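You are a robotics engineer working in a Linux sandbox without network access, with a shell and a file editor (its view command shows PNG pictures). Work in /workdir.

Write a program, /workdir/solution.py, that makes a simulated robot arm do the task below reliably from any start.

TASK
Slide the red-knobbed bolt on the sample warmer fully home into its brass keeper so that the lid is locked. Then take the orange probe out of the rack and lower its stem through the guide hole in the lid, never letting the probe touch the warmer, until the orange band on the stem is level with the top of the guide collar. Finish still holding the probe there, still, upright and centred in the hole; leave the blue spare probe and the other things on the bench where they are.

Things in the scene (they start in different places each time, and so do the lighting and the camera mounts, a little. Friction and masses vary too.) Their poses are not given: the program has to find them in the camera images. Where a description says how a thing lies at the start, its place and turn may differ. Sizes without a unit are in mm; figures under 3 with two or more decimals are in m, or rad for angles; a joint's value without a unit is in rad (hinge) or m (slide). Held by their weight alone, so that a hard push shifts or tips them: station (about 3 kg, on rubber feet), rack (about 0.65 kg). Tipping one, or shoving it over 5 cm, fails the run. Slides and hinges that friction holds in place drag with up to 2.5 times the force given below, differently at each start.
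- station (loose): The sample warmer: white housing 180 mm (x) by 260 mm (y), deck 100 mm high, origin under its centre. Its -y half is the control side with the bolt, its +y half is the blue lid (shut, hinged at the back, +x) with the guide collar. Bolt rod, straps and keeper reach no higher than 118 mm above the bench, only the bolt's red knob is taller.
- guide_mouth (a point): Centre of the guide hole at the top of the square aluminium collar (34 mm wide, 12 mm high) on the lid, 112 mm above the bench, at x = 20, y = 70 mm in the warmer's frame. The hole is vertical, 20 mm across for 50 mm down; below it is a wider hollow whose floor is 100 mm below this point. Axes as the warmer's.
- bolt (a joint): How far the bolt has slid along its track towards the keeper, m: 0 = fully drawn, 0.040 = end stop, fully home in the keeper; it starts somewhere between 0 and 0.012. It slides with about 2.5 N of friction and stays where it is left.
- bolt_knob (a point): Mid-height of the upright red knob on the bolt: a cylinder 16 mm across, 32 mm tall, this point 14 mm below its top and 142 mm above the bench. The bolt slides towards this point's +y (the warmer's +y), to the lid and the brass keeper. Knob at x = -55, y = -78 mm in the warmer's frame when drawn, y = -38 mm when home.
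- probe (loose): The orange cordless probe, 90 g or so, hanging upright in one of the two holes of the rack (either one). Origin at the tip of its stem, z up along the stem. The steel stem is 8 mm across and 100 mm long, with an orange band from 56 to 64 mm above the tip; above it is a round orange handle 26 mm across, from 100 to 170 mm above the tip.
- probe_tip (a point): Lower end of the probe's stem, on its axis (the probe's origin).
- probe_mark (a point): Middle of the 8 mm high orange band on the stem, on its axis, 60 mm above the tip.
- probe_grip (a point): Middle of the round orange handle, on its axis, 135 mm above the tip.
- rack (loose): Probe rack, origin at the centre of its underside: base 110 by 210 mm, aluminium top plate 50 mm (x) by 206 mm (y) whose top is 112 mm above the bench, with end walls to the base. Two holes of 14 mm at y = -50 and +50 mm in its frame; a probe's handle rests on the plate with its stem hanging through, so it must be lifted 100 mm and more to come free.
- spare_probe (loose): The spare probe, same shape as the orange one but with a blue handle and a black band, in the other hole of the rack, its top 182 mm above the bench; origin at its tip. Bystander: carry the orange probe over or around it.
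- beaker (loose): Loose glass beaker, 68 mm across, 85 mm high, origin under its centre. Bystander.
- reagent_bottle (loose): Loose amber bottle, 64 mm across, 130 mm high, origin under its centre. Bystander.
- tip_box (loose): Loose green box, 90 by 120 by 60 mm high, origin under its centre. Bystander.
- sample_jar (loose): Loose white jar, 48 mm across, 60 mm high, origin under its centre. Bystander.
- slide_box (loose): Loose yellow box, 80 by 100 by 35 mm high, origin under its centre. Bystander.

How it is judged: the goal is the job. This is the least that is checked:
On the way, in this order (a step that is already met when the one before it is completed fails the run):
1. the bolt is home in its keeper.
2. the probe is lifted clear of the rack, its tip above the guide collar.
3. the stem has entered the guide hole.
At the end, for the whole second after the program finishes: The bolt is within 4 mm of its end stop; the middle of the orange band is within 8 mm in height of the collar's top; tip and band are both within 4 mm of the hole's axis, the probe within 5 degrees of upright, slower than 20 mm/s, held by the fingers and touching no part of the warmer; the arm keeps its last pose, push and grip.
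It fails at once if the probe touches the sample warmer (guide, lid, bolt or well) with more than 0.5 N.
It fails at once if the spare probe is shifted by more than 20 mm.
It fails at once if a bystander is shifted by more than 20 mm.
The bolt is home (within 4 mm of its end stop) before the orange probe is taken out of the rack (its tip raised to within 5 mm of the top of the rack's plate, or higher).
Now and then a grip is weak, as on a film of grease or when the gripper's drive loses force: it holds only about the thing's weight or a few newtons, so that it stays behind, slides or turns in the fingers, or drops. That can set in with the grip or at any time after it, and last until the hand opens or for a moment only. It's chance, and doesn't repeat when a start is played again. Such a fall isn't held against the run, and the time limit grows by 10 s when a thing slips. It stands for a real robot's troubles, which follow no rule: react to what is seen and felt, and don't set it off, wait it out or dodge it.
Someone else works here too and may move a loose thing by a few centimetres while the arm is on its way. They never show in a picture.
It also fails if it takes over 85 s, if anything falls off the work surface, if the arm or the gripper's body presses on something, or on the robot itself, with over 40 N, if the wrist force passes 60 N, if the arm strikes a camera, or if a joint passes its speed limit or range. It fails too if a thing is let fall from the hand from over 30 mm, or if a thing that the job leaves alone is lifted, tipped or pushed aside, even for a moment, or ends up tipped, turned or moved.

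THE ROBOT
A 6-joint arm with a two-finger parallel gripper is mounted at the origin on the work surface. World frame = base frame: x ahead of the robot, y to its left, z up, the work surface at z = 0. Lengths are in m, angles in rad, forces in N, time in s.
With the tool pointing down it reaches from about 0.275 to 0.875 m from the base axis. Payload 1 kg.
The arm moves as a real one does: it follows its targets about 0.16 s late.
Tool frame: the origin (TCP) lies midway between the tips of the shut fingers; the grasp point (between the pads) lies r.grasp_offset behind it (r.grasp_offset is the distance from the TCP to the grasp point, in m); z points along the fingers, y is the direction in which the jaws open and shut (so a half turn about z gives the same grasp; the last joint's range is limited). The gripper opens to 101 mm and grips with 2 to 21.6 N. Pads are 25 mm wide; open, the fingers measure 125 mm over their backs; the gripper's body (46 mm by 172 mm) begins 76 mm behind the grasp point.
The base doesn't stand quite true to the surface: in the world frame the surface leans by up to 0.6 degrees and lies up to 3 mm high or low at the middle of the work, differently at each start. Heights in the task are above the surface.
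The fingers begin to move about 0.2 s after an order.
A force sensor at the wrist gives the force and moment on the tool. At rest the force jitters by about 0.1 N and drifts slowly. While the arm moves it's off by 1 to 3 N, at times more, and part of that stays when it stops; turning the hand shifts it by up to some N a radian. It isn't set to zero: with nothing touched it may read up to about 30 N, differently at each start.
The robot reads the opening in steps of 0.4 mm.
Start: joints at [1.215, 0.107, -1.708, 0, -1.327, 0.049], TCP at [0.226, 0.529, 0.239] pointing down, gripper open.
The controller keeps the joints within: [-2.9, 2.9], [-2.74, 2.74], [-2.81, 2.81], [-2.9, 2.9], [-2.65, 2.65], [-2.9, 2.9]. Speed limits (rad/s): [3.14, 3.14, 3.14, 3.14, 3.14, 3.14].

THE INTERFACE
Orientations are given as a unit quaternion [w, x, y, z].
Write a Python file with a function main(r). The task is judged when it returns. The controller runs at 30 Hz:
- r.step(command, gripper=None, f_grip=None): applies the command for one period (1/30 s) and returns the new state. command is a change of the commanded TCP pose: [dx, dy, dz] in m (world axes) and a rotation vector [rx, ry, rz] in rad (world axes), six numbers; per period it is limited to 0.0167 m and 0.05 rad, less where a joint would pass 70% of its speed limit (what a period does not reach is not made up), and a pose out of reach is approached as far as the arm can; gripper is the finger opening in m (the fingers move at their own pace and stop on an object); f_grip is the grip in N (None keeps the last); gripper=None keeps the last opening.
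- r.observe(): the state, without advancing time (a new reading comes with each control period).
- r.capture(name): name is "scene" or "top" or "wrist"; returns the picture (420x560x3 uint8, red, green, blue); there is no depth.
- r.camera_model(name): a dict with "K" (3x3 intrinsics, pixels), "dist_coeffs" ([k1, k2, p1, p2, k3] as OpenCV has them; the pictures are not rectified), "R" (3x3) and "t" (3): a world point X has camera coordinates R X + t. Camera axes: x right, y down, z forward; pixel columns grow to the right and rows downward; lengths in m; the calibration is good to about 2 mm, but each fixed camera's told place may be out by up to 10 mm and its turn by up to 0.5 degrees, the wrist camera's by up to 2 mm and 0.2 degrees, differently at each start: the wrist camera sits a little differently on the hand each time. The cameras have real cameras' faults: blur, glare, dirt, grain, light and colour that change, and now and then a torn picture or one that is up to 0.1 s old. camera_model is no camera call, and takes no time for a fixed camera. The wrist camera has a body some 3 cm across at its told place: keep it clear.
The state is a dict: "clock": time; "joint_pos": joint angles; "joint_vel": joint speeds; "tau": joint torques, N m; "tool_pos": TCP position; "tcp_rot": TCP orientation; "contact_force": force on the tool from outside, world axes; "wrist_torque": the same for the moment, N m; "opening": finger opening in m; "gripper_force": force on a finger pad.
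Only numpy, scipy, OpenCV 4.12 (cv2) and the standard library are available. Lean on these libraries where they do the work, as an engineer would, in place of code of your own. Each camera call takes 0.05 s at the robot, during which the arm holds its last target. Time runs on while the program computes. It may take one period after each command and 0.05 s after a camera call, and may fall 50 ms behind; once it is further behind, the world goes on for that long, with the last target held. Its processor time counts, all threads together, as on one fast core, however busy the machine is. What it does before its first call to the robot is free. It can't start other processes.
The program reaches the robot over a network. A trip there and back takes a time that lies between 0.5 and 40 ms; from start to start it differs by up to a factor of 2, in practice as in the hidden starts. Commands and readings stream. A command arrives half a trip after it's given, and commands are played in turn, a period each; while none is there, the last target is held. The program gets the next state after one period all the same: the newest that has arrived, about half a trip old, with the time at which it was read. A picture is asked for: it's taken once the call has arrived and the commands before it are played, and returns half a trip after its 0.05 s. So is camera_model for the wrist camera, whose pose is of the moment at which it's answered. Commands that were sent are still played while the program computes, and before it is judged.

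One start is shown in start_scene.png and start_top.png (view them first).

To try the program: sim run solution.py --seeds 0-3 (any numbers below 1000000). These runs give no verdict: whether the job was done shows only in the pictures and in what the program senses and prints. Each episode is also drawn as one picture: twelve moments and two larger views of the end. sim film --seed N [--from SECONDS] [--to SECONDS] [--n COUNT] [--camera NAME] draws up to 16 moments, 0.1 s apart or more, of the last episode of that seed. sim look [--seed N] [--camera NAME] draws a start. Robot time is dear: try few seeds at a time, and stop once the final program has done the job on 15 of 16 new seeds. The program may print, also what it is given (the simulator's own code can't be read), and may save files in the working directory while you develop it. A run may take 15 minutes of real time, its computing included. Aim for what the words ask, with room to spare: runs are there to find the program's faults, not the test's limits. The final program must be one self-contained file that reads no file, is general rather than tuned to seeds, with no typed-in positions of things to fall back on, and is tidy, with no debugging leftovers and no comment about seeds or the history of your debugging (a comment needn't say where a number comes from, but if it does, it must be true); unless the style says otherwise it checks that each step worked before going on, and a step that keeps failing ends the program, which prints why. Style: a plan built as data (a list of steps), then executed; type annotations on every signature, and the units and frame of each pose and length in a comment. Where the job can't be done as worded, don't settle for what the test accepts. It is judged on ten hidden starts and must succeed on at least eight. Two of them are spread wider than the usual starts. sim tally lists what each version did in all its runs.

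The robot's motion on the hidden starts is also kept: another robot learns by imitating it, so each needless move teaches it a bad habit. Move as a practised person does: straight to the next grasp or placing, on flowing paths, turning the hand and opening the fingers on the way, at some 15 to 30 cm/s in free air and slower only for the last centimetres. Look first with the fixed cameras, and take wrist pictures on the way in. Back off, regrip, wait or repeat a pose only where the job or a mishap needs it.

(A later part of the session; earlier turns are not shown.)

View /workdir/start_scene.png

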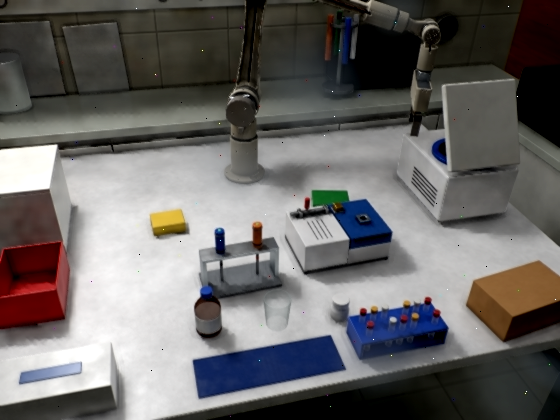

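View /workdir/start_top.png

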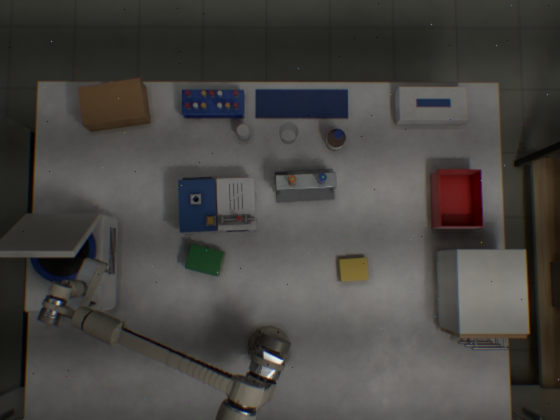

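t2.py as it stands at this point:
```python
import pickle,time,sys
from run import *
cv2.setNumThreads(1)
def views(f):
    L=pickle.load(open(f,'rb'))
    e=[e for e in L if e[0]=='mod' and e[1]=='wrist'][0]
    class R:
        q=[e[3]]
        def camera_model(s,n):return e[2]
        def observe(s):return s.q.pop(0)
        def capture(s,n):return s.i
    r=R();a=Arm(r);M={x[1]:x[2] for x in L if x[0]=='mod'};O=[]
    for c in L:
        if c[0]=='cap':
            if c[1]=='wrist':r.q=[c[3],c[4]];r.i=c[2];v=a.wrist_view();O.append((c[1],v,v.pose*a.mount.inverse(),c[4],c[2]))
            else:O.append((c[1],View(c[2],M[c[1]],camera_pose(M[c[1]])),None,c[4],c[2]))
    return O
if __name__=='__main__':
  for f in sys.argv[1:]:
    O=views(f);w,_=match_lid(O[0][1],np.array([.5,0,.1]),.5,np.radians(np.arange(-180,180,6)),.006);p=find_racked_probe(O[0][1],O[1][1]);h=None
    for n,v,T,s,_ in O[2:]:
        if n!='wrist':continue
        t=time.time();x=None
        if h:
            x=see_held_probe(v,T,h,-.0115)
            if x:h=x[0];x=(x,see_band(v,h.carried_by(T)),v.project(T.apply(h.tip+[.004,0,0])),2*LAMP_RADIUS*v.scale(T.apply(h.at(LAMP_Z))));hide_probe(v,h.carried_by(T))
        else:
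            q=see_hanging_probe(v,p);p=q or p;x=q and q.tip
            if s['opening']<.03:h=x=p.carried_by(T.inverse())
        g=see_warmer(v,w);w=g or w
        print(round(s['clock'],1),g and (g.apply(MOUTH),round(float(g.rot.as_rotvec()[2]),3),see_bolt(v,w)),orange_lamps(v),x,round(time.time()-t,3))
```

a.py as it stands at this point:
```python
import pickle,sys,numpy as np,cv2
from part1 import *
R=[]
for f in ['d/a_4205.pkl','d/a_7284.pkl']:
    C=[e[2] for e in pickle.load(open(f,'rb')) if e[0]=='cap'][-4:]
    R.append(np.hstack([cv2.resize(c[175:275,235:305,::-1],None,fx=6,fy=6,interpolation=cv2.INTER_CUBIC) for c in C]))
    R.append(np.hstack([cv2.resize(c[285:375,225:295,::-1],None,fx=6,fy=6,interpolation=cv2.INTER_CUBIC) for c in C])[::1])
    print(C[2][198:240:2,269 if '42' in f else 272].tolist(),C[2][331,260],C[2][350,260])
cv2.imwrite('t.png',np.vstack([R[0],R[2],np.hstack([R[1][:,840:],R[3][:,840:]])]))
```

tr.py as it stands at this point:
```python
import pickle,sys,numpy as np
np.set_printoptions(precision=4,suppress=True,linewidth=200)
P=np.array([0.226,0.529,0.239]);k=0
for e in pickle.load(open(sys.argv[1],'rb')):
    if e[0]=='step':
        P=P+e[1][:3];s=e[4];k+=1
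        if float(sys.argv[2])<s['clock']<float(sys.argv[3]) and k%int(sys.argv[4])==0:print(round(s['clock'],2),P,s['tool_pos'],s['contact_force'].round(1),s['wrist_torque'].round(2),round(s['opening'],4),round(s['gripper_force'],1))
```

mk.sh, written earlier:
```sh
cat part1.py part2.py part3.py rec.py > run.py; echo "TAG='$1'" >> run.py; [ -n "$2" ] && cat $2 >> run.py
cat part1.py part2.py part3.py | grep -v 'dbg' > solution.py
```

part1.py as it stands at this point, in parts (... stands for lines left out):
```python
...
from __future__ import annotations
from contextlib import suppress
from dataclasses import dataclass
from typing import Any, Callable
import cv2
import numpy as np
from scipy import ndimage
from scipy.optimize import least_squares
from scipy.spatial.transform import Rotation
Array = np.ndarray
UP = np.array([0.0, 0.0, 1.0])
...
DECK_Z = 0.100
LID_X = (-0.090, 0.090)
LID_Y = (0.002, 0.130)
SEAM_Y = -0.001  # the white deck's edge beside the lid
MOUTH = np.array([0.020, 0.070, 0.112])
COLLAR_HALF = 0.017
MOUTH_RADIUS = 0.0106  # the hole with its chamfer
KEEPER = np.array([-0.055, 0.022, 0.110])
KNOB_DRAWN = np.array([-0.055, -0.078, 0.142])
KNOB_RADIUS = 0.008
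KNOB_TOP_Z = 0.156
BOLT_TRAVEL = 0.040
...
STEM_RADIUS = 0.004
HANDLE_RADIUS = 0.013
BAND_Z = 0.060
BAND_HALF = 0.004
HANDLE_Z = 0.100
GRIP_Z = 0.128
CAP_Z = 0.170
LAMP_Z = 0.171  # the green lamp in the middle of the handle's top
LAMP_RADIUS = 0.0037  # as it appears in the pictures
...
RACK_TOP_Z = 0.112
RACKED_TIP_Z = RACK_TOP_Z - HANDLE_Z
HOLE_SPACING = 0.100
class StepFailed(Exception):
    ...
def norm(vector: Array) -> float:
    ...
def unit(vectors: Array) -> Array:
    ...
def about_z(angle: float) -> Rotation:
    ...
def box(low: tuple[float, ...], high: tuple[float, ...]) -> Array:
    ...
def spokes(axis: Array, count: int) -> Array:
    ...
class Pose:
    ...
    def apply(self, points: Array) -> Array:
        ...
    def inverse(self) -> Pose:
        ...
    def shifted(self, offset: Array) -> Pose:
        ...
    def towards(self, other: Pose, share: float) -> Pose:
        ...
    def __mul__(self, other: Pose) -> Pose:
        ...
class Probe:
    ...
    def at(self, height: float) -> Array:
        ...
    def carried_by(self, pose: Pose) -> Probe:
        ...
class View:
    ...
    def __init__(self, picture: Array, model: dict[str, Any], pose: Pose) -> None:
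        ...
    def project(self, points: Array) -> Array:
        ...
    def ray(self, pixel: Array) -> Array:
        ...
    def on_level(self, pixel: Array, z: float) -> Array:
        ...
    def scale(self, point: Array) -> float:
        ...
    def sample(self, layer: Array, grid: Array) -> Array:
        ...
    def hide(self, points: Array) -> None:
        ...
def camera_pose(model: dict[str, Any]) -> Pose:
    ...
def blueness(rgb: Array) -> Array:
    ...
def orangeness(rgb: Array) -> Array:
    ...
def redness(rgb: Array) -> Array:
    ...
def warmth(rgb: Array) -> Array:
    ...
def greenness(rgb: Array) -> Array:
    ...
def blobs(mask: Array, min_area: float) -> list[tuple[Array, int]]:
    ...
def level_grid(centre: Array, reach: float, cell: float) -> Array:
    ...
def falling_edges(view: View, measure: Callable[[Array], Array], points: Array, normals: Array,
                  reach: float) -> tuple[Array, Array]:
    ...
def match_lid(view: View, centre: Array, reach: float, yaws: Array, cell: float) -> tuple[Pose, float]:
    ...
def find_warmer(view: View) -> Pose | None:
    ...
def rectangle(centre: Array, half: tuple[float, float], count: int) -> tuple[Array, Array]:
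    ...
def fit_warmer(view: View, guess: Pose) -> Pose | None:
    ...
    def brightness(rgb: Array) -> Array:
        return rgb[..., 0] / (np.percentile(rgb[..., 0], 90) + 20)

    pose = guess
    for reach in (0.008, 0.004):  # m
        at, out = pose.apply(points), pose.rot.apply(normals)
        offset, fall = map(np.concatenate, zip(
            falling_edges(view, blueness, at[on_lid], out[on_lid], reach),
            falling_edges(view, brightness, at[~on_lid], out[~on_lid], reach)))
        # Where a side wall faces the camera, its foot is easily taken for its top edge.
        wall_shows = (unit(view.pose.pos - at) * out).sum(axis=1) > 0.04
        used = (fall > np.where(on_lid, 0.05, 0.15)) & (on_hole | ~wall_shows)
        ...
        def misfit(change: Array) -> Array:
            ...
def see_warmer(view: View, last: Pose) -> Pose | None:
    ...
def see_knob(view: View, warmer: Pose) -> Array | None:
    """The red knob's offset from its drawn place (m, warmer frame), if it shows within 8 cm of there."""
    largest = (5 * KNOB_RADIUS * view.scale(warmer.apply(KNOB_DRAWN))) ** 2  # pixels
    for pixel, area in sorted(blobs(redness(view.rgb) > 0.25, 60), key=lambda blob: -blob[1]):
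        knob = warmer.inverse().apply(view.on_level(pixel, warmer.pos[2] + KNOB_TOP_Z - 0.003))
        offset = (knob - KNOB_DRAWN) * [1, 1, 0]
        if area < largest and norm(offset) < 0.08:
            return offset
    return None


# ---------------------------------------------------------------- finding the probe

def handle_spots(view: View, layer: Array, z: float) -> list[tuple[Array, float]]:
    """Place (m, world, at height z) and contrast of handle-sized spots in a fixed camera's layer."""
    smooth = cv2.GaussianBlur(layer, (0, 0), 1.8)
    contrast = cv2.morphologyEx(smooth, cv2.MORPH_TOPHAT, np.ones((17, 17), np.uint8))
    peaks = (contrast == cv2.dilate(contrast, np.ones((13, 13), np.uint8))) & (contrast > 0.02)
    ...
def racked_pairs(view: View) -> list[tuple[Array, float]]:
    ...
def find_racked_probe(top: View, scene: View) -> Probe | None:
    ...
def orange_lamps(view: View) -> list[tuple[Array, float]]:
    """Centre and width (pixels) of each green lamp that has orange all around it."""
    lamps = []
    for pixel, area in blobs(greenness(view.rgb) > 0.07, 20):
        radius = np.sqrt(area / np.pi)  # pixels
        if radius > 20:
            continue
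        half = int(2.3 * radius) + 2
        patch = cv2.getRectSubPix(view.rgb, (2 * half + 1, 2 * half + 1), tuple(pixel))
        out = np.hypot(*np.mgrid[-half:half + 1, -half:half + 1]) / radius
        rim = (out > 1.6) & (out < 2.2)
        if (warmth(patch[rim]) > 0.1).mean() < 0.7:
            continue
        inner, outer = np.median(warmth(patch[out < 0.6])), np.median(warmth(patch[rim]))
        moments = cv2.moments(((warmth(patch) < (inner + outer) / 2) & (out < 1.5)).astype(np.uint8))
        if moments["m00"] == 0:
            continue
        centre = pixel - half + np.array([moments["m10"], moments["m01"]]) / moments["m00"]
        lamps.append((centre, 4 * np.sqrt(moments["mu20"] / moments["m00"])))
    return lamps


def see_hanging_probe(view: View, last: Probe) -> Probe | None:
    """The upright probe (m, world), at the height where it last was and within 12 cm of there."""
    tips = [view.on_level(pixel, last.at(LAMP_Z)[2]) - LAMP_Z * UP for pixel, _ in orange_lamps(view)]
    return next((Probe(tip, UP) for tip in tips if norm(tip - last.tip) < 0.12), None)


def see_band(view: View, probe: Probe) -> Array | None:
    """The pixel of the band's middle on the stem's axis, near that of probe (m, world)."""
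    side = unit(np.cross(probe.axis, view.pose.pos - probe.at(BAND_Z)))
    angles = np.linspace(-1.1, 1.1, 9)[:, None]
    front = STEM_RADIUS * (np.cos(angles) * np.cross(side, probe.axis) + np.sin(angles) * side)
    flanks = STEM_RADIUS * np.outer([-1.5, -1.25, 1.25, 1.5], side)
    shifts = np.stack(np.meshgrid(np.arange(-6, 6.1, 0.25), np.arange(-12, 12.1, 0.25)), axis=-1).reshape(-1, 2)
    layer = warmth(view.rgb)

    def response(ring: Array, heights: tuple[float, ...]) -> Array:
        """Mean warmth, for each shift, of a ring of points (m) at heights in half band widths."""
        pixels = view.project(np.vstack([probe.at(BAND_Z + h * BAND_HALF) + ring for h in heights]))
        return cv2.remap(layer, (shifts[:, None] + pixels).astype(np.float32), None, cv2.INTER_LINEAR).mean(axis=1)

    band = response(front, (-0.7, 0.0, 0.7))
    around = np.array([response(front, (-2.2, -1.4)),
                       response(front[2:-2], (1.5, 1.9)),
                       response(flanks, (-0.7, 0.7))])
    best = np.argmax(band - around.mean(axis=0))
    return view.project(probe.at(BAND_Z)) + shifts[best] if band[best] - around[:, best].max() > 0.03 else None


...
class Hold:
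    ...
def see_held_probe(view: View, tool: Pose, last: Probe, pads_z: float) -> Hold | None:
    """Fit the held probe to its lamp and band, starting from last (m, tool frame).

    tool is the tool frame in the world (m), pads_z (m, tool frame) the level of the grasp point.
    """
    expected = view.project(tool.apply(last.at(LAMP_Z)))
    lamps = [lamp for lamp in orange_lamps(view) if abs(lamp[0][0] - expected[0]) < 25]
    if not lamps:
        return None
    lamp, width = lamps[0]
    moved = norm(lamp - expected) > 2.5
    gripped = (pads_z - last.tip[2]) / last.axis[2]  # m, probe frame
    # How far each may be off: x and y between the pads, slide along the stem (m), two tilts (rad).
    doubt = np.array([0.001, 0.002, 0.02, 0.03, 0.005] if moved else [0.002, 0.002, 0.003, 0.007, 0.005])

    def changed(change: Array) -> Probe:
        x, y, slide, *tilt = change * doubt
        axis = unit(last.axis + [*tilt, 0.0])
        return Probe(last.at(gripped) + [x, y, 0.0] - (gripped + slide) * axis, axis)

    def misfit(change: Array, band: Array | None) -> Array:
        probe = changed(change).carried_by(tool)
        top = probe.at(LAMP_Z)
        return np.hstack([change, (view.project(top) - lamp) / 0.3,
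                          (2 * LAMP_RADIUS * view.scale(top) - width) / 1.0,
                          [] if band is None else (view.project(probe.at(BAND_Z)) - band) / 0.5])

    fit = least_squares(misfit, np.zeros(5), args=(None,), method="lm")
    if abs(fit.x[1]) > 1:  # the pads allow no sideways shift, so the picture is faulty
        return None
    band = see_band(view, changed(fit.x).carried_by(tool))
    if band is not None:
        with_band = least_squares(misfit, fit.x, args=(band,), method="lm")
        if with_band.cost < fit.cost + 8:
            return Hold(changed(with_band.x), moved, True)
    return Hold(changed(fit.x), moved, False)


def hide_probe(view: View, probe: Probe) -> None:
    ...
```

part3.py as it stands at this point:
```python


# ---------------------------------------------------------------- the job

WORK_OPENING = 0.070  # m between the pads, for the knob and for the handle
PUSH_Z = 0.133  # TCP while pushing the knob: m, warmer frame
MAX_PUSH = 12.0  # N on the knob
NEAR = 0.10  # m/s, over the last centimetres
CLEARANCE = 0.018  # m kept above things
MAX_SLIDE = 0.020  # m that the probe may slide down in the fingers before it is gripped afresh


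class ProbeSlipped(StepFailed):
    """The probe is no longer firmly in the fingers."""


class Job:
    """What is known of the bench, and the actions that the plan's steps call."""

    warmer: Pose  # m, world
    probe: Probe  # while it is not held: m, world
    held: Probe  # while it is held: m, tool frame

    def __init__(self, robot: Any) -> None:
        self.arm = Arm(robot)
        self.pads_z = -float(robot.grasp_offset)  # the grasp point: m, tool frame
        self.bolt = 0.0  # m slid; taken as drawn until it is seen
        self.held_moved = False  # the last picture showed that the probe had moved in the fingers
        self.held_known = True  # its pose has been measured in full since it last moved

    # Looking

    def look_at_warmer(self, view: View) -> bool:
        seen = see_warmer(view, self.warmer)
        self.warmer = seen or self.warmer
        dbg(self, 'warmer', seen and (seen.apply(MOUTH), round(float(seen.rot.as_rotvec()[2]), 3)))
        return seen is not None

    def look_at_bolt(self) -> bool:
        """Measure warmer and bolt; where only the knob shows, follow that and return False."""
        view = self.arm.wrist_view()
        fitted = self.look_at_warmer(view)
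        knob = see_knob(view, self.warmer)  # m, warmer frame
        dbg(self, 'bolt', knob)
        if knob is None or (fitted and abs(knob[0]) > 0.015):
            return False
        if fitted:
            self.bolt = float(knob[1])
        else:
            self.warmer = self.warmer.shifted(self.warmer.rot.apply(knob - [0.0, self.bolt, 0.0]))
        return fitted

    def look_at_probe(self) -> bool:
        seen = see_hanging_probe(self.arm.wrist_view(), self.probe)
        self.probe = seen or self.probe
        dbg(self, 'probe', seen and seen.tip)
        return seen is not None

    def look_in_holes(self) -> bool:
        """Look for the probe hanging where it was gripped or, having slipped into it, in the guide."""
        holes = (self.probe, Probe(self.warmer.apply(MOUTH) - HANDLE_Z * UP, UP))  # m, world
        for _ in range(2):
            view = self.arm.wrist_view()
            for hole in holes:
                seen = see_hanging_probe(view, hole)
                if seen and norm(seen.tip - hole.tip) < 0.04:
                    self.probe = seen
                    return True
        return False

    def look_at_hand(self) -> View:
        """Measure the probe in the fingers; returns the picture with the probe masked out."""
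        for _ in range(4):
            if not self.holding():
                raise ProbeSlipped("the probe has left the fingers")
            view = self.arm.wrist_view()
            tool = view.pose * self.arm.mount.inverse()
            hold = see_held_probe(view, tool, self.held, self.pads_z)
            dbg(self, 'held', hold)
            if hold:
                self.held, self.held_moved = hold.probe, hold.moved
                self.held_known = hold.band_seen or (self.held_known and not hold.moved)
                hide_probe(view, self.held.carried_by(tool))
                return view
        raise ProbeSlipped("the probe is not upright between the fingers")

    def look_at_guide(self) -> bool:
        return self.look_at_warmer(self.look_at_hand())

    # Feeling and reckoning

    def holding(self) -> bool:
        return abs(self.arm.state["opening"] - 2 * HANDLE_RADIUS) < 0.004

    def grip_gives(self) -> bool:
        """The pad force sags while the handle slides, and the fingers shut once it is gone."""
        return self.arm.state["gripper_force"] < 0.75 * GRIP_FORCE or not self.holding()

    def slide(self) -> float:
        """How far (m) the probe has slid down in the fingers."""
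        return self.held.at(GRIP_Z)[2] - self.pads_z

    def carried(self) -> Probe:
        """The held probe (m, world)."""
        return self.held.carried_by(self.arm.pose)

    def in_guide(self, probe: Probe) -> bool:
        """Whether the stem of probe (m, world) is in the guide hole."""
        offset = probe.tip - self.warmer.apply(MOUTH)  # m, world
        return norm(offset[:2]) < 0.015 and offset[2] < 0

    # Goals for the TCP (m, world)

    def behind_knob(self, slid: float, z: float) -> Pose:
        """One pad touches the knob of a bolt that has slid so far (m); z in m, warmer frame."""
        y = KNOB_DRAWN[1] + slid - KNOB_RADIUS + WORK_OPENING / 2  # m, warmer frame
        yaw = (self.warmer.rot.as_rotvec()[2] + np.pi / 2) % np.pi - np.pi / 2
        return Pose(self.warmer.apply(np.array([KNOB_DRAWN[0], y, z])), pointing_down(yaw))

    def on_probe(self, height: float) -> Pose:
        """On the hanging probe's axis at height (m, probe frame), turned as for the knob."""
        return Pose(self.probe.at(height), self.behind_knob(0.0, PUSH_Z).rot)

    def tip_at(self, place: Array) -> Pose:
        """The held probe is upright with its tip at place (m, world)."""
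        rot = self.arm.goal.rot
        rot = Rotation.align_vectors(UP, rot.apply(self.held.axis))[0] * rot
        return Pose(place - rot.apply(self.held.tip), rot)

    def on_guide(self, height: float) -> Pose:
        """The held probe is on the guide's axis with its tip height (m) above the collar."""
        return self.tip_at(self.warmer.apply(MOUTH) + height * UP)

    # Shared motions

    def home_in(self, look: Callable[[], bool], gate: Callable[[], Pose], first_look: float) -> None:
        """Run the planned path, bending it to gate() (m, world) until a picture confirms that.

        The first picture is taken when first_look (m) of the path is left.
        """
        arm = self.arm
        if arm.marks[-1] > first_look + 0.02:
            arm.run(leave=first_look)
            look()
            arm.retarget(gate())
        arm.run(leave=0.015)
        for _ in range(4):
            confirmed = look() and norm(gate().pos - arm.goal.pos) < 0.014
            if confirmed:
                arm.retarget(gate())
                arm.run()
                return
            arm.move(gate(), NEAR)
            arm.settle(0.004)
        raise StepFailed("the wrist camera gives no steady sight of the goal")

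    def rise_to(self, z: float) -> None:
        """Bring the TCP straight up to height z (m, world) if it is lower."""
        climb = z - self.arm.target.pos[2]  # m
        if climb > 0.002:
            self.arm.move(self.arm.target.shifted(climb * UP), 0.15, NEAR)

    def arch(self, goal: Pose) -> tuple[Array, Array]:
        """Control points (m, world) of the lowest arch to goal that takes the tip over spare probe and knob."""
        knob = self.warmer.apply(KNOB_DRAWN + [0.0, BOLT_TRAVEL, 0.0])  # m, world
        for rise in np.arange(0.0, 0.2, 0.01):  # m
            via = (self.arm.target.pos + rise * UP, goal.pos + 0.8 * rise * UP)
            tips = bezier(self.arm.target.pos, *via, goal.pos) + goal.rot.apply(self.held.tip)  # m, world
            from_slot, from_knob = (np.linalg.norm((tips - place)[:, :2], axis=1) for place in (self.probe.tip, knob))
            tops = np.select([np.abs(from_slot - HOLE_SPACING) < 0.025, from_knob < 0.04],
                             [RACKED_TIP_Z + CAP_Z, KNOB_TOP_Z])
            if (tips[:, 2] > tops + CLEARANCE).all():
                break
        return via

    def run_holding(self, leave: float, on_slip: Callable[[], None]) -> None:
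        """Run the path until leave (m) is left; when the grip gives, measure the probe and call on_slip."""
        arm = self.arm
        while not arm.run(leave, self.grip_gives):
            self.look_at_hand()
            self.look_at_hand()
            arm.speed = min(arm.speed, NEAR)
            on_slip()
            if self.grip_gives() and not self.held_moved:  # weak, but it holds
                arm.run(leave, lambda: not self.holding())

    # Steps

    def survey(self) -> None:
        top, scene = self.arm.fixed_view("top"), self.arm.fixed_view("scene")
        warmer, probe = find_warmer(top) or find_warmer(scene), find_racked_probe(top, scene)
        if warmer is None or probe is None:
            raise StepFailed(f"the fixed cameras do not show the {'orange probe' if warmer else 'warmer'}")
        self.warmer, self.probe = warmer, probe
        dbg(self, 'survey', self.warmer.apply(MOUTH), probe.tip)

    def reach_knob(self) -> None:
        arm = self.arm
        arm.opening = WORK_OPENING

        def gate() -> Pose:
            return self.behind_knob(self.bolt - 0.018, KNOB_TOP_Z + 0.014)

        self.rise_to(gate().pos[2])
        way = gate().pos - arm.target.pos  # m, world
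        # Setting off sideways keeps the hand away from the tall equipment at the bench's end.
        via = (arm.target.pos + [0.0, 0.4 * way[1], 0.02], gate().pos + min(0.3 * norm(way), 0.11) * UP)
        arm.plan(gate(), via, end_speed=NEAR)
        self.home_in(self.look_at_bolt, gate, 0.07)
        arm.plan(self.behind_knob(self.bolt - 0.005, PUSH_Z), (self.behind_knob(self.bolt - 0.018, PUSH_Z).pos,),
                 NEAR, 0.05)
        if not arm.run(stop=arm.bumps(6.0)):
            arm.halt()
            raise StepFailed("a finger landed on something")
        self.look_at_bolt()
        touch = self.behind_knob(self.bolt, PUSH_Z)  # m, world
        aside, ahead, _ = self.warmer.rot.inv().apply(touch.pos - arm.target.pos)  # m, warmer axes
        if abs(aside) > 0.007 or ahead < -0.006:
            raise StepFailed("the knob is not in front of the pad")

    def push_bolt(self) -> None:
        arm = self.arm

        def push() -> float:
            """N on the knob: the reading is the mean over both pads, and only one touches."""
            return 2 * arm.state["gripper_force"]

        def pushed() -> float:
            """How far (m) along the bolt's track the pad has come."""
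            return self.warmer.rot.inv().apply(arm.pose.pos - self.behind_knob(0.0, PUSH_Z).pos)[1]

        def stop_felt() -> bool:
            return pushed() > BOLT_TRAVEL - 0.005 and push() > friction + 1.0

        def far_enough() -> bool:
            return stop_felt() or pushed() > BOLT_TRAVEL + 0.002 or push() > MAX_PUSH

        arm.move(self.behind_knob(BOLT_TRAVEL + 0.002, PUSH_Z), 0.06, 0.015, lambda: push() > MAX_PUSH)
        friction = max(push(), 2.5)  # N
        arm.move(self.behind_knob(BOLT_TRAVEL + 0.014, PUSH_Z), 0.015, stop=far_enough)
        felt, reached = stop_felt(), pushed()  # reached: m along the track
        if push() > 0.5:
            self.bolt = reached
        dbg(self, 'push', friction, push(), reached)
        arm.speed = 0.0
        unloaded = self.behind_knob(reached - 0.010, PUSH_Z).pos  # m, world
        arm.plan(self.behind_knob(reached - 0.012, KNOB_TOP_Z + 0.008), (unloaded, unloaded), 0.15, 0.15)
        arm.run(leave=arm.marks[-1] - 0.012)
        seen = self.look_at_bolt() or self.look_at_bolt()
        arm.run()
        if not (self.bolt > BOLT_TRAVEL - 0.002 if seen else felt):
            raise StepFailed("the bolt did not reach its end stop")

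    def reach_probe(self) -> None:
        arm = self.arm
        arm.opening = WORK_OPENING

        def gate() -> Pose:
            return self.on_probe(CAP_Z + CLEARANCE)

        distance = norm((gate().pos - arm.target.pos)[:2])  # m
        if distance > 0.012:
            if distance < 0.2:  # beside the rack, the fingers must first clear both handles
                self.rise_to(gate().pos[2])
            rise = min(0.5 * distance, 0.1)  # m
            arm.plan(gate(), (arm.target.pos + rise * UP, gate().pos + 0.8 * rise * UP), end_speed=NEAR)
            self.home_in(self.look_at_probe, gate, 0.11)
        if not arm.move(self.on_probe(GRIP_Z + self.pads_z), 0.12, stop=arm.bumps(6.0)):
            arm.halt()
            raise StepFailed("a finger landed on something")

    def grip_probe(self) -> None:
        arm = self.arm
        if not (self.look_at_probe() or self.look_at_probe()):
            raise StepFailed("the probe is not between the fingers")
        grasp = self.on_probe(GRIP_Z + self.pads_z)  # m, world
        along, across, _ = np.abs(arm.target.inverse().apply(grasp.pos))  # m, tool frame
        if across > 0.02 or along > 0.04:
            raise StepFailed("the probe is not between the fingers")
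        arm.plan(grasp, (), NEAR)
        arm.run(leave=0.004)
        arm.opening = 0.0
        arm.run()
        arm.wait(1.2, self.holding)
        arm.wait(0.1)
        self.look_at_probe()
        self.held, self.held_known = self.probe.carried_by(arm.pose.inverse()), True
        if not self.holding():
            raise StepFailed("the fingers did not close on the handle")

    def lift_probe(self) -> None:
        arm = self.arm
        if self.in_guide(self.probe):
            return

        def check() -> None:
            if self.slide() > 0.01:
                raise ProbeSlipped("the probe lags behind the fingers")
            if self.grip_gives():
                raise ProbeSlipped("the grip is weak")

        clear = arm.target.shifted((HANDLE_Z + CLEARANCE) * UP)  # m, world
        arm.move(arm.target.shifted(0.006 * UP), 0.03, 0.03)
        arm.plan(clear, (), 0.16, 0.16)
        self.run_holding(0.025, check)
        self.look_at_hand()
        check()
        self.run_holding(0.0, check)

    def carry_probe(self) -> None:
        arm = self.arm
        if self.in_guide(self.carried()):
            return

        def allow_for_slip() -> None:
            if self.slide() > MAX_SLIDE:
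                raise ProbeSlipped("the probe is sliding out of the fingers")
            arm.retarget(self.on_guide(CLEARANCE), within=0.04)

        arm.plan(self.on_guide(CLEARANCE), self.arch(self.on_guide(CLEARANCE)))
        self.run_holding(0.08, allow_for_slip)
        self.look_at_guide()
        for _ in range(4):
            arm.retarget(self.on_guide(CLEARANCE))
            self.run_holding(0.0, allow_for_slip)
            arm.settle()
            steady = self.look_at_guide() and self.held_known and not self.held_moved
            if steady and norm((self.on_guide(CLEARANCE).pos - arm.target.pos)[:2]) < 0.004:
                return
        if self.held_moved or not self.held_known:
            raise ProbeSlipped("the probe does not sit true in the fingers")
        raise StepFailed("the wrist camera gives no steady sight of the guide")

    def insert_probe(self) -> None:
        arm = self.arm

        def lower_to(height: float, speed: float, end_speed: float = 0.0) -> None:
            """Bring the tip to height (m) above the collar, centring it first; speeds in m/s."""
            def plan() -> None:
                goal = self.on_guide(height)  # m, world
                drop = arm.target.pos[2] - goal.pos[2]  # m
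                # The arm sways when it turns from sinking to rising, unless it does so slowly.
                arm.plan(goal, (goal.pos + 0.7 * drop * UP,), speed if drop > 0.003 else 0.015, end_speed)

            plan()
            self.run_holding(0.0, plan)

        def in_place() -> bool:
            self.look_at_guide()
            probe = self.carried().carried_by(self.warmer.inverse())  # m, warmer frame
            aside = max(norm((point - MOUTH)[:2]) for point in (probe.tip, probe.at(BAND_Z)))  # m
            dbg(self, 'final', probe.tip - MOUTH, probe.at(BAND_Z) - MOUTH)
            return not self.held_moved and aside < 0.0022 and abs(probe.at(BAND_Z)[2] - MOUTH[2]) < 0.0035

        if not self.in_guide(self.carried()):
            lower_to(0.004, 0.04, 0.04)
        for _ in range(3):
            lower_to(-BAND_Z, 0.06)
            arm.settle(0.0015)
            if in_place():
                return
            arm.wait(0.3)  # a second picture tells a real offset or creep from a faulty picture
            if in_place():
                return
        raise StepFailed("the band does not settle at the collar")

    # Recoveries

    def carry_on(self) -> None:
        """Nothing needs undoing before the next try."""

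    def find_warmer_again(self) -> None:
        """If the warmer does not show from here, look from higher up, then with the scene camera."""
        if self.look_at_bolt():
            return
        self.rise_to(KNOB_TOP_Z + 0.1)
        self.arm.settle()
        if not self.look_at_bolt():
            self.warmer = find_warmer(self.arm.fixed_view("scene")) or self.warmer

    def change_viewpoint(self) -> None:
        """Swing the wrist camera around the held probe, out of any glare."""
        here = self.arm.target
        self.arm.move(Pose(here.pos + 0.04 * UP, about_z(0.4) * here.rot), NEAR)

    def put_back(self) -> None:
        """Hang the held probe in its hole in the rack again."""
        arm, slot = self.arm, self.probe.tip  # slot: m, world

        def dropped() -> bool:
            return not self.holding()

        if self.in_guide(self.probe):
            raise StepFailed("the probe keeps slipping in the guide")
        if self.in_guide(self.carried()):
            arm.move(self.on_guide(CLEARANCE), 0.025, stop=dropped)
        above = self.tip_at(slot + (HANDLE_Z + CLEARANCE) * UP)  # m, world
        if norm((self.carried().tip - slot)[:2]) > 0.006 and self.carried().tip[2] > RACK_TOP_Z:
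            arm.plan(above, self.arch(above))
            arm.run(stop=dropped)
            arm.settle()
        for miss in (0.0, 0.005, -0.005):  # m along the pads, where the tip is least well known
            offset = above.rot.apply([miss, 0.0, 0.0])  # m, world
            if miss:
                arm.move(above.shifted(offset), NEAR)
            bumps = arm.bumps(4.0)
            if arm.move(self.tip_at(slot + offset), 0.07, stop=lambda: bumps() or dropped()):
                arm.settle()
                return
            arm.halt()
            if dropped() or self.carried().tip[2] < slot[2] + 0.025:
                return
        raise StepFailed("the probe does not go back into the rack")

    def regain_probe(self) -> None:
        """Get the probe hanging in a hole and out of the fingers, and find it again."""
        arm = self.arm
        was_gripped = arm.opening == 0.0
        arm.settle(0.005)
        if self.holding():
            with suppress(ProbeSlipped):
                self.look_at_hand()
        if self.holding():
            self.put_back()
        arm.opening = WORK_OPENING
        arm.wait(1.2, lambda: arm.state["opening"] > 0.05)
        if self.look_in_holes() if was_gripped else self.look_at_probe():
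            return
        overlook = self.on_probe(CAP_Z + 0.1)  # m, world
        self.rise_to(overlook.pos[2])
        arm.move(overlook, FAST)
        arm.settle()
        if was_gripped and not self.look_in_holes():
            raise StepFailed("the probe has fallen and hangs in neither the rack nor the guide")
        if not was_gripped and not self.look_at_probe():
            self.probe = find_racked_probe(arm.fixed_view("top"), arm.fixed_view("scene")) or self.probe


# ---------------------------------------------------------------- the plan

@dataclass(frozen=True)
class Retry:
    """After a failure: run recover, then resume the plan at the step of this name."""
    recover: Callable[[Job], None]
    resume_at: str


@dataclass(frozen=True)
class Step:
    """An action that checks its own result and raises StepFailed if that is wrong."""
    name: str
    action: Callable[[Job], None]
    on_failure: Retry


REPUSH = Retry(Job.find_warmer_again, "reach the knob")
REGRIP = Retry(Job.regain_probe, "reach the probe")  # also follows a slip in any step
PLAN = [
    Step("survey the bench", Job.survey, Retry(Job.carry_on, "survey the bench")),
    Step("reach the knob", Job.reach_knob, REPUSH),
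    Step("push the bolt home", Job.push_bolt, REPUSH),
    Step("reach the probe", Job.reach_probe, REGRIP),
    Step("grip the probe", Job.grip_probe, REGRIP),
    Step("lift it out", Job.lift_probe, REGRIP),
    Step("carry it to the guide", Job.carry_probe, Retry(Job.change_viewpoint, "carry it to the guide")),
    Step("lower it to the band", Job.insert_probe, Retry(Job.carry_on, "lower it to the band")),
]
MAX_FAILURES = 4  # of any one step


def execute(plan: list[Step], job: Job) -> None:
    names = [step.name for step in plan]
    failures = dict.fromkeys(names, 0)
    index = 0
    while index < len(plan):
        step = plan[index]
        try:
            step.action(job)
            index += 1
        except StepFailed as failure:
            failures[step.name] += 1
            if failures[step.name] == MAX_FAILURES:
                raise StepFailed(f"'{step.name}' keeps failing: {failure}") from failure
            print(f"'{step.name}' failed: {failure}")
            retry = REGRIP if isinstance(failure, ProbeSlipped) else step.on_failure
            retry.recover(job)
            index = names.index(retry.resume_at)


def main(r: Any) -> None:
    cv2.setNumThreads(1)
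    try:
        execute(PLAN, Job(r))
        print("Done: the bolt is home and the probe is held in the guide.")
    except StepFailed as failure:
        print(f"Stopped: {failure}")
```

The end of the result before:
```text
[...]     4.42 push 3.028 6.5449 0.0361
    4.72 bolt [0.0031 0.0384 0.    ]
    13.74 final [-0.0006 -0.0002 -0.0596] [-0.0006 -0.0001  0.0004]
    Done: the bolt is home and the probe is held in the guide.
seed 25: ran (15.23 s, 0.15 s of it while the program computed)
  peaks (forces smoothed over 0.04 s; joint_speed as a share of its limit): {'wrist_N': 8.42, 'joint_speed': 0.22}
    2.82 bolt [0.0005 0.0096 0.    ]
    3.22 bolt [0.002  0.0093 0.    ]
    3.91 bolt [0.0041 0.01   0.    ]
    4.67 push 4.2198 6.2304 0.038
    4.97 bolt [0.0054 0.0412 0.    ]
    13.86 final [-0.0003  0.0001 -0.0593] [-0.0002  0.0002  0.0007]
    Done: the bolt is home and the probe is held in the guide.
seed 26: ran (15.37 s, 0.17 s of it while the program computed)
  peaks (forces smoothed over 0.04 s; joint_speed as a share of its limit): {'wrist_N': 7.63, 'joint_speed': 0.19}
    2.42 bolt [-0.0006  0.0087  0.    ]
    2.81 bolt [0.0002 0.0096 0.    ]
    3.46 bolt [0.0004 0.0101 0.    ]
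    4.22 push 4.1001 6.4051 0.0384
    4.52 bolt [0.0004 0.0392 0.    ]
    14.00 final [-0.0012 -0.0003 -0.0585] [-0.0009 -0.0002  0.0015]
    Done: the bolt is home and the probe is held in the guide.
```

```bash
cd /workdir; grep pkl e.log; cat > a.py <<'E'
from t2 import *
F=[l.strip() for l in open('e.log') if 'pkl' in l]
a=views(F[0]);b=views(F[3]);c=views(F[4]);R=[]
for o in (a[6],a[7],b[5],c[5]):
    v=o[1];r=redness(v.rgb);print(o[3]['clock'],np.sort(r.ravel())[[-20,-100,-300]])
    R.append(np.vstack([o[4][...,::-1],cv2.cvtColor(np.clip(r*500,0,255).astype('u1'),8)]))
cv2.imwrite('t.png',cv2.resize(np.hstack(R),None,fx=.85,fy=.85))
E
python3 a.py; python3 tr.py $(grep pkl e.log | sed -n 4p) 4.05 4.9 2
```

View /workdir/t.png

```text
    /workdir/d/e_6988.pkl
    /workdir/d/e_0950.pkl
    /workdir/d/e_6377.pkl
    /workdir/d/e_9719.pkl
    /workdir/d/e_3059.pkl
    /workdir/d/e_1620.pkl
4.2833 [0.1614 0.1224 0.0951]
4.3667 [0.8388 0.835  0.8239]
4.725 [0.661  0.6154 0.5736]
4.9667 [0.6328 0.6115 0.5883]
4.06 [0.4166 0.0323 0.1363] [0.4174 0.0195 0.136 ] [-3.4 -6.6  8.7] [-0.59  0.31  0.13] 0.07 1.5
4.12 [0.4165 0.0363 0.1364] [0.4174 0.0237 0.1361] [-3.5 -7.   9.5] [-0.62  0.29  0.13] 0.07 1.5
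4.19 [0.4165 0.0403 0.1365] [0.4174 0.0279 0.1361] [-3.7 -6.9  9.7] [-0.63  0.24  0.14] 0.07 1.5
4.26 [0.4164 0.0443 0.1365] [0.4174 0.0321 0.1362] [-3.1 -6.3  9.8] [-0.62  0.25  0.13] 0.07 1.5
4.33 [0.4164 0.047  0.1366] [0.4174 0.0362 0.1362] [-3.5 -6.5  9.7] [-0.62  0.23  0.14] 0.07 1.5
4.39 [0.4164 0.0479 0.1366] [0.4174 0.0403 0.1362] [-3.5 -6.3  9.6] [-0.62  0.22  0.14] 0.07 1.5
4.46 [0.4164 0.0476 0.1366] [0.4173 0.0411 0.1361] [ -2.3 -11.    8.6] [-1.34  0.09  0.16] 0.07 3.5
4.53 [0.4164 0.0437 0.1366] [0.4172 0.0411 0.136 ] [ -1.9 -13.7   8.8] [-1.88  0.01  0.19] 0.07 5.1
4.59 [0.4164 0.0374 0.1374] [0.4172 0.0411 0.1359] [ -2.  -14.2   8.7] [-1.92  0.01  0.2 ] 0.07 5.2
4.76 [0.4164 0.0337 0.1399] [0.4173 0.0409 0.1364] [-2.5 -4.5  8.4] [-0.14  0.14  0.15] 0.07 0.3
4.83 [0.4164 0.0315 0.1458] [0.4157 0.0395 0.1361] [-3.6 -3.8  8.1] [-0.03  0.29  0.12] 0.07 0.0
4.89 [0.4164 0.0304 0.155 ] [0.4152 0.0371 0.1367] [-3.5 -3.2  6.9] [-0.    0.28  0.11] 0.07 0.0
```

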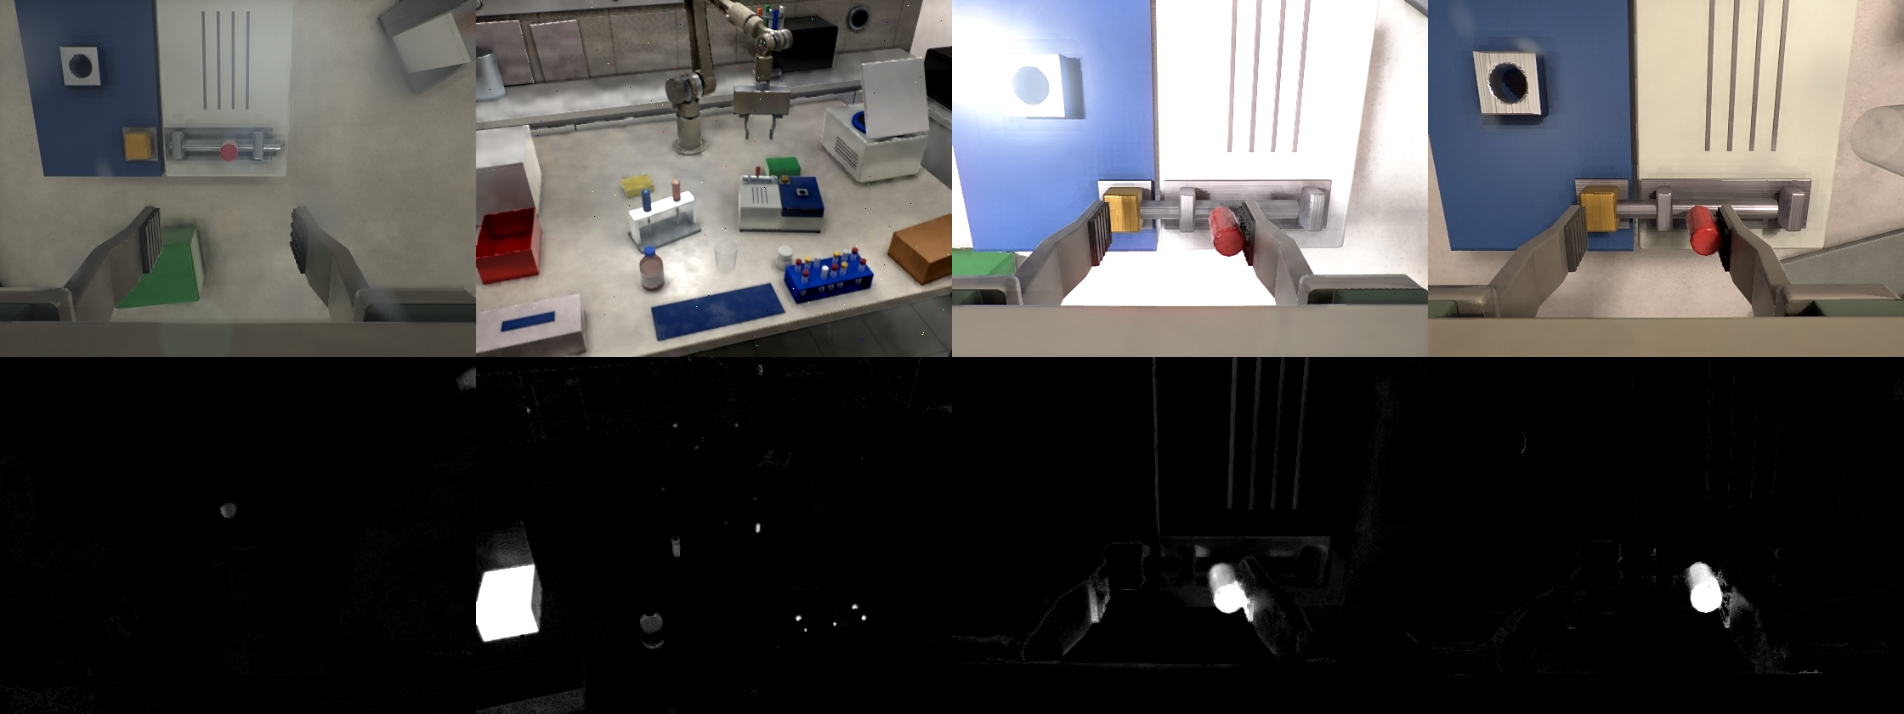

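```bash
cd /workdir; python3 - <<'E'
def rep(s,a,b):
    assert a in s,a
    return s.replace(a,b)
def cut(s,a,b,new):
    i=s.index(a);j=s.index(b,i);return s[:i]+new+s[j:]
s=open('part1.py').read()
s=cut(s,"    largest = (5","# ---------------------------------------------------------------- finding the probe",'''    offsets = level_grid(np.zeros(3), 0.08, 0.001)  # m, warmer frame
    grid = warmer.apply(offsets.reshape(-1, 3) + [*KNOB_DRAWN[:2], KNOB_TOP_Z - 0.003]).reshape(offsets.shape)
    red = cv2.blur(redness(view.sample(view.rgb, grid)) * view.sample(view.clear, grid), (3, 3))
    knobs = [blob for blob in blobs(red > max(0.5 * red.max(), 0.06), 60) if blob[1] < 900]
    if not knobs:
        return None
    (col, row), _ = max(knobs, key=lambda blob: blob[1])
    return offsets[0, 0] + 0.001 * np.array([row, col, 0.0])


''')
s=rep(s,"np.where(on_lid, 0.05, 0.15)","np.where(on_lid, 0.04, 0.07)")
s=rep(s,"greenness(view.rgb) > 0.07","greenness(view.rgb) > 0.05");s=rep(s,"warmth(patch[rim]) > 0.1)","warmth(patch[rim]) > 0.06)")
s=cut(s,"    tips = [view.on_level","def see_band",'''    for pixel, width in orange_lamps(view):
        lamp = view.on_level(pixel, last.at(LAMP_Z)[2])  # m, world
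        if norm(lamp - last.at(LAMP_Z)) < 0.12 and 0.55 < width / (2 * LAMP_RADIUS * view.scale(lamp)) < 1.6:
            return Probe(lamp - LAMP_Z * UP, UP)
    return None


''')
s=rep(s,"lamp, width = lamps[0]","lamp, width = max(lamps, key=lambda candidate: candidate[1])")
s=rep(s,"if abs(lamp[0][0] - expected[0]) < 25]","if abs(lamp[0][0] - expected[0]) < 25 and lamp[1] > 12]")
open('part1.py','w').write(s)
s=open('part3.py').read()
s=cut(s,"        if knob is None or (fitted","    def look_at_probe",'''        if knob is not None and not fitted:
            self.warmer = self.warmer.shifted(self.warmer.rot.apply(knob - [0.0, self.bolt, 0.0]))
        elif knob is not None and abs(knob[0]) < 0.015:
            self.bolt = float(knob[1])
        return fitted

''')
s=rep(s,"BOLT_TRAVEL + 0.002, PUSH_Z), 0.06","BOLT_TRAVEL, PUSH_Z), 0.06")
s=rep(s,"            self.bolt = reached\n","            self.bolt = BOLT_TRAVEL if felt else reached\n")
s=rep(s,"        seen = self.look_at_bolt() or self.look_at_bolt()\n","        if not self.look_at_bolt():\n            self.look_at_bolt()\n")
s=rep(s,"if not (self.bolt > BOLT_TRAVEL - 0.002 if seen else felt):","if self.bolt < BOLT_TRAVEL - (0.003 if felt else 0.001):")
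s=cut(s,'''        if self.look_at_bolt():
            return''',"    def change_viewpoint",'''        if see_knob(self.arm.wrist_view(), self.warmer) is not None:
            return
        self.rise_to(KNOB_TOP_Z + 0.1)
        self.arm.settle()
        if not self.look_at_bolt():
            self.warmer = find_warmer(self.arm.fixed_view("scene")) or self.warmer

''').replace("If the warmer does not show from here","If the knob does not show from here")
s=cut(s,"    def look_at_hand","    def look_at_guide",'''    def look_at_hand(self) -> View:
        """Measure the probe in the fingers, if it shows; returns the picture with the probe masked out."""
        view = self.arm.wrist_view()
        if not self.holding():
            raise ProbeSlipped("the probe has left the fingers")
        tool = view.pose * self.arm.mount.inverse()  # m, world
        hold = see_held_probe(view, tool, self.held, self.pads_z)
        dbg(self, 'held', hold)
        if hold:
            self.held, self.held_moved = hold.probe, hold.moved
            self.held_known = hold.band_seen or (self.held_known and not hold.moved)
        hide_probe(view, self.held.carried_by(tool))
        return view

''')
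s=rep(s,"            self.look_at_hand()\n            self.look_at_hand()\n","            self.held_moved = True\n            self.look_at_hand()\n            self.look_at_hand()  # the second picture shows whether it is still sliding\n")
s=rep(s,"# the last picture showed that the probe had moved in the fingers","# the probe was last seen or felt moving in the fingers")
s=rep(s,"        self.held, self.held_known = self.probe.carried_by(arm.pose.inverse()), True\n","        self.held = self.probe.carried_by(arm.pose.inverse())\n        self.held_moved, self.held_known = False, True\n")
s=cut(s,"        while not arm.run(leave, self.grip_gives):","    # Steps",'''        for _ in range(3):
            if arm.run(leave, self.grip_gives):
                return
            self.held_moved = True
            self.look_at_hand()
            self.look_at_hand()  # the second picture shows whether it is still sliding
            arm.speed = min(arm.speed, NEAR)
            on_slip()
            if self.grip_gives() and not self.held_moved:  # weak, but it holds
                break
        if not arm.run(leave, lambda: not self.holding()):
            raise ProbeSlipped("the probe has left the fingers")

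''')
open('part3.py','w').write(s)
E
sh mk.sh f
cat > t4.py <<'E'
from t2 import *
import glob,collections
for veil in (0,60,120):
  C=collections.Counter();K=[];E=[]
  for f in sorted(glob.glob('d/[bce]_*')):
    O=views(f);p=find_racked_probe(O[0][1],O[1][1]);w=find_warmer(O[0][1]);h=None;k=None;W=[]
    for n,v0,T,s,im in O[2:]:
        if n!='wrist':continue
        yy,xx=np.mgrid[:420,:560];g=veil*np.exp(-((xx-270)**2+(yy-230)**2)/2/110**2)
        v=View(np.clip(im+g[...,None],0,255).astype('u1'),{'K':v0.matrix,'dist_coeffs':v0.distortion},v0.pose);v.clear=v0.clear
        if h:
            x=see_held_probe(v,T,h,-.0115);C['held',x and x.moved]+=1;C['band',bool(x and x.band_seen)]+=1
            if x:h=x.probe
            hide_probe(v,h.carried_by(T));g=see_warmer(v,w);C['guide',bool(g)]+=1;w=g or w;W.append(w.apply(MOUTH))
        elif norm((T.pos-p.tip)[:2])<.16:
            q=see_hanging_probe(v,p);C['probe',bool(q)]+=1;p=q or p
            if s['opening']<.03:h=p.carried_by(T.inverse())
        else:
            g=see_warmer(v,w);w=g or w;C['warmer',bool(g)]+=1;k=see_knob(v,w);C['knob',k is not None]+=1
    K.append(np.nan if k is None else k[1]*1e3);E.append(norm((T.apply(h.tip)-W[-2])[:2])*1e3)
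  print(veil,sorted(C.items(),key=str));print(np.round(K,1));print(np.round(E,1))
E
python3 t4.py
```

```text
0 [(('band', False), 6), (('band', True), 85), (('guide', False), 22), (('guide', True), 69), (('held', False), 89), (('held', True), 2), (('knob', False), 1), (('knob', True), 101), (('probe', False), 2), (('probe', True), 87), (('warmer', False), 10), (('warmer', True), 92)]
[41.7 41.6 42.1 41.9 41.2 42.5 43.3 43.8 40.4 42.1 42.1 41.4 42.1 42.9 41.3 43.3 41.7 41.4 42.2 42.  42.3 40.4]
[0.5 0.8 0.6 1.2 1.1 0.8 0.9 0.8 0.4 0.6 1.  0.8 0.3 0.7 0.9 0.5 0.8 0.8 0.4 1.9 0.4 0.8]
60 [(('band', False), 7), (('band', True), 84), (('guide', False), 22), (('guide', True), 69), (('held', False), 89), (('held', True), 2), (('knob', False), 2), (('knob', True), 100), (('probe', False), 2), (('probe', True), 87), (('warmer', False), 11), (('warmer', True), 91)]
[40.6 41.2 42.1 41.9 41.2 42.5 43.2 43.6 40.3 41.9 41.1 41.4 42.  42.7 41.4 43.3 41.6 40.9 41.7 41.8 42.1 40.3]
[0.6 0.9 0.5 0.5 1.2 0.6 0.8 0.8 0.6 0.5 1.3 0.9 0.4 0.7 0.9 0.3 0.7 0.9 0.5 2.2 0.5 0.7]
120 [(('band', False), 22), (('band', True), 69), (('guide', False), 24), (('guide', True), 67), (('held', False), 86), (('held', None), 3), (('held', True), 2), (('knob', False), 2), (('knob', True), 100), (('probe', False), 5), (('probe', True), 84), (('warmer', False), 12), (('warmer', True), 90)]
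[40.5 40.9 41.6 41.7 41.1 41.9 42.3 42.9 40.  41.8 40.8 40.2 41.9 42.3 41.3 43.  41.6 40.6 40.8 41.5 41.7 38.2]
[0.8 0.8 0.5 0.6 1.2 0.5 0.7 0.8 0.8 0.4 1.3 0.7 0.4 0.4 0.9 0.3 0.8 0.4 0.7 5.3 0.7 1. ]
```

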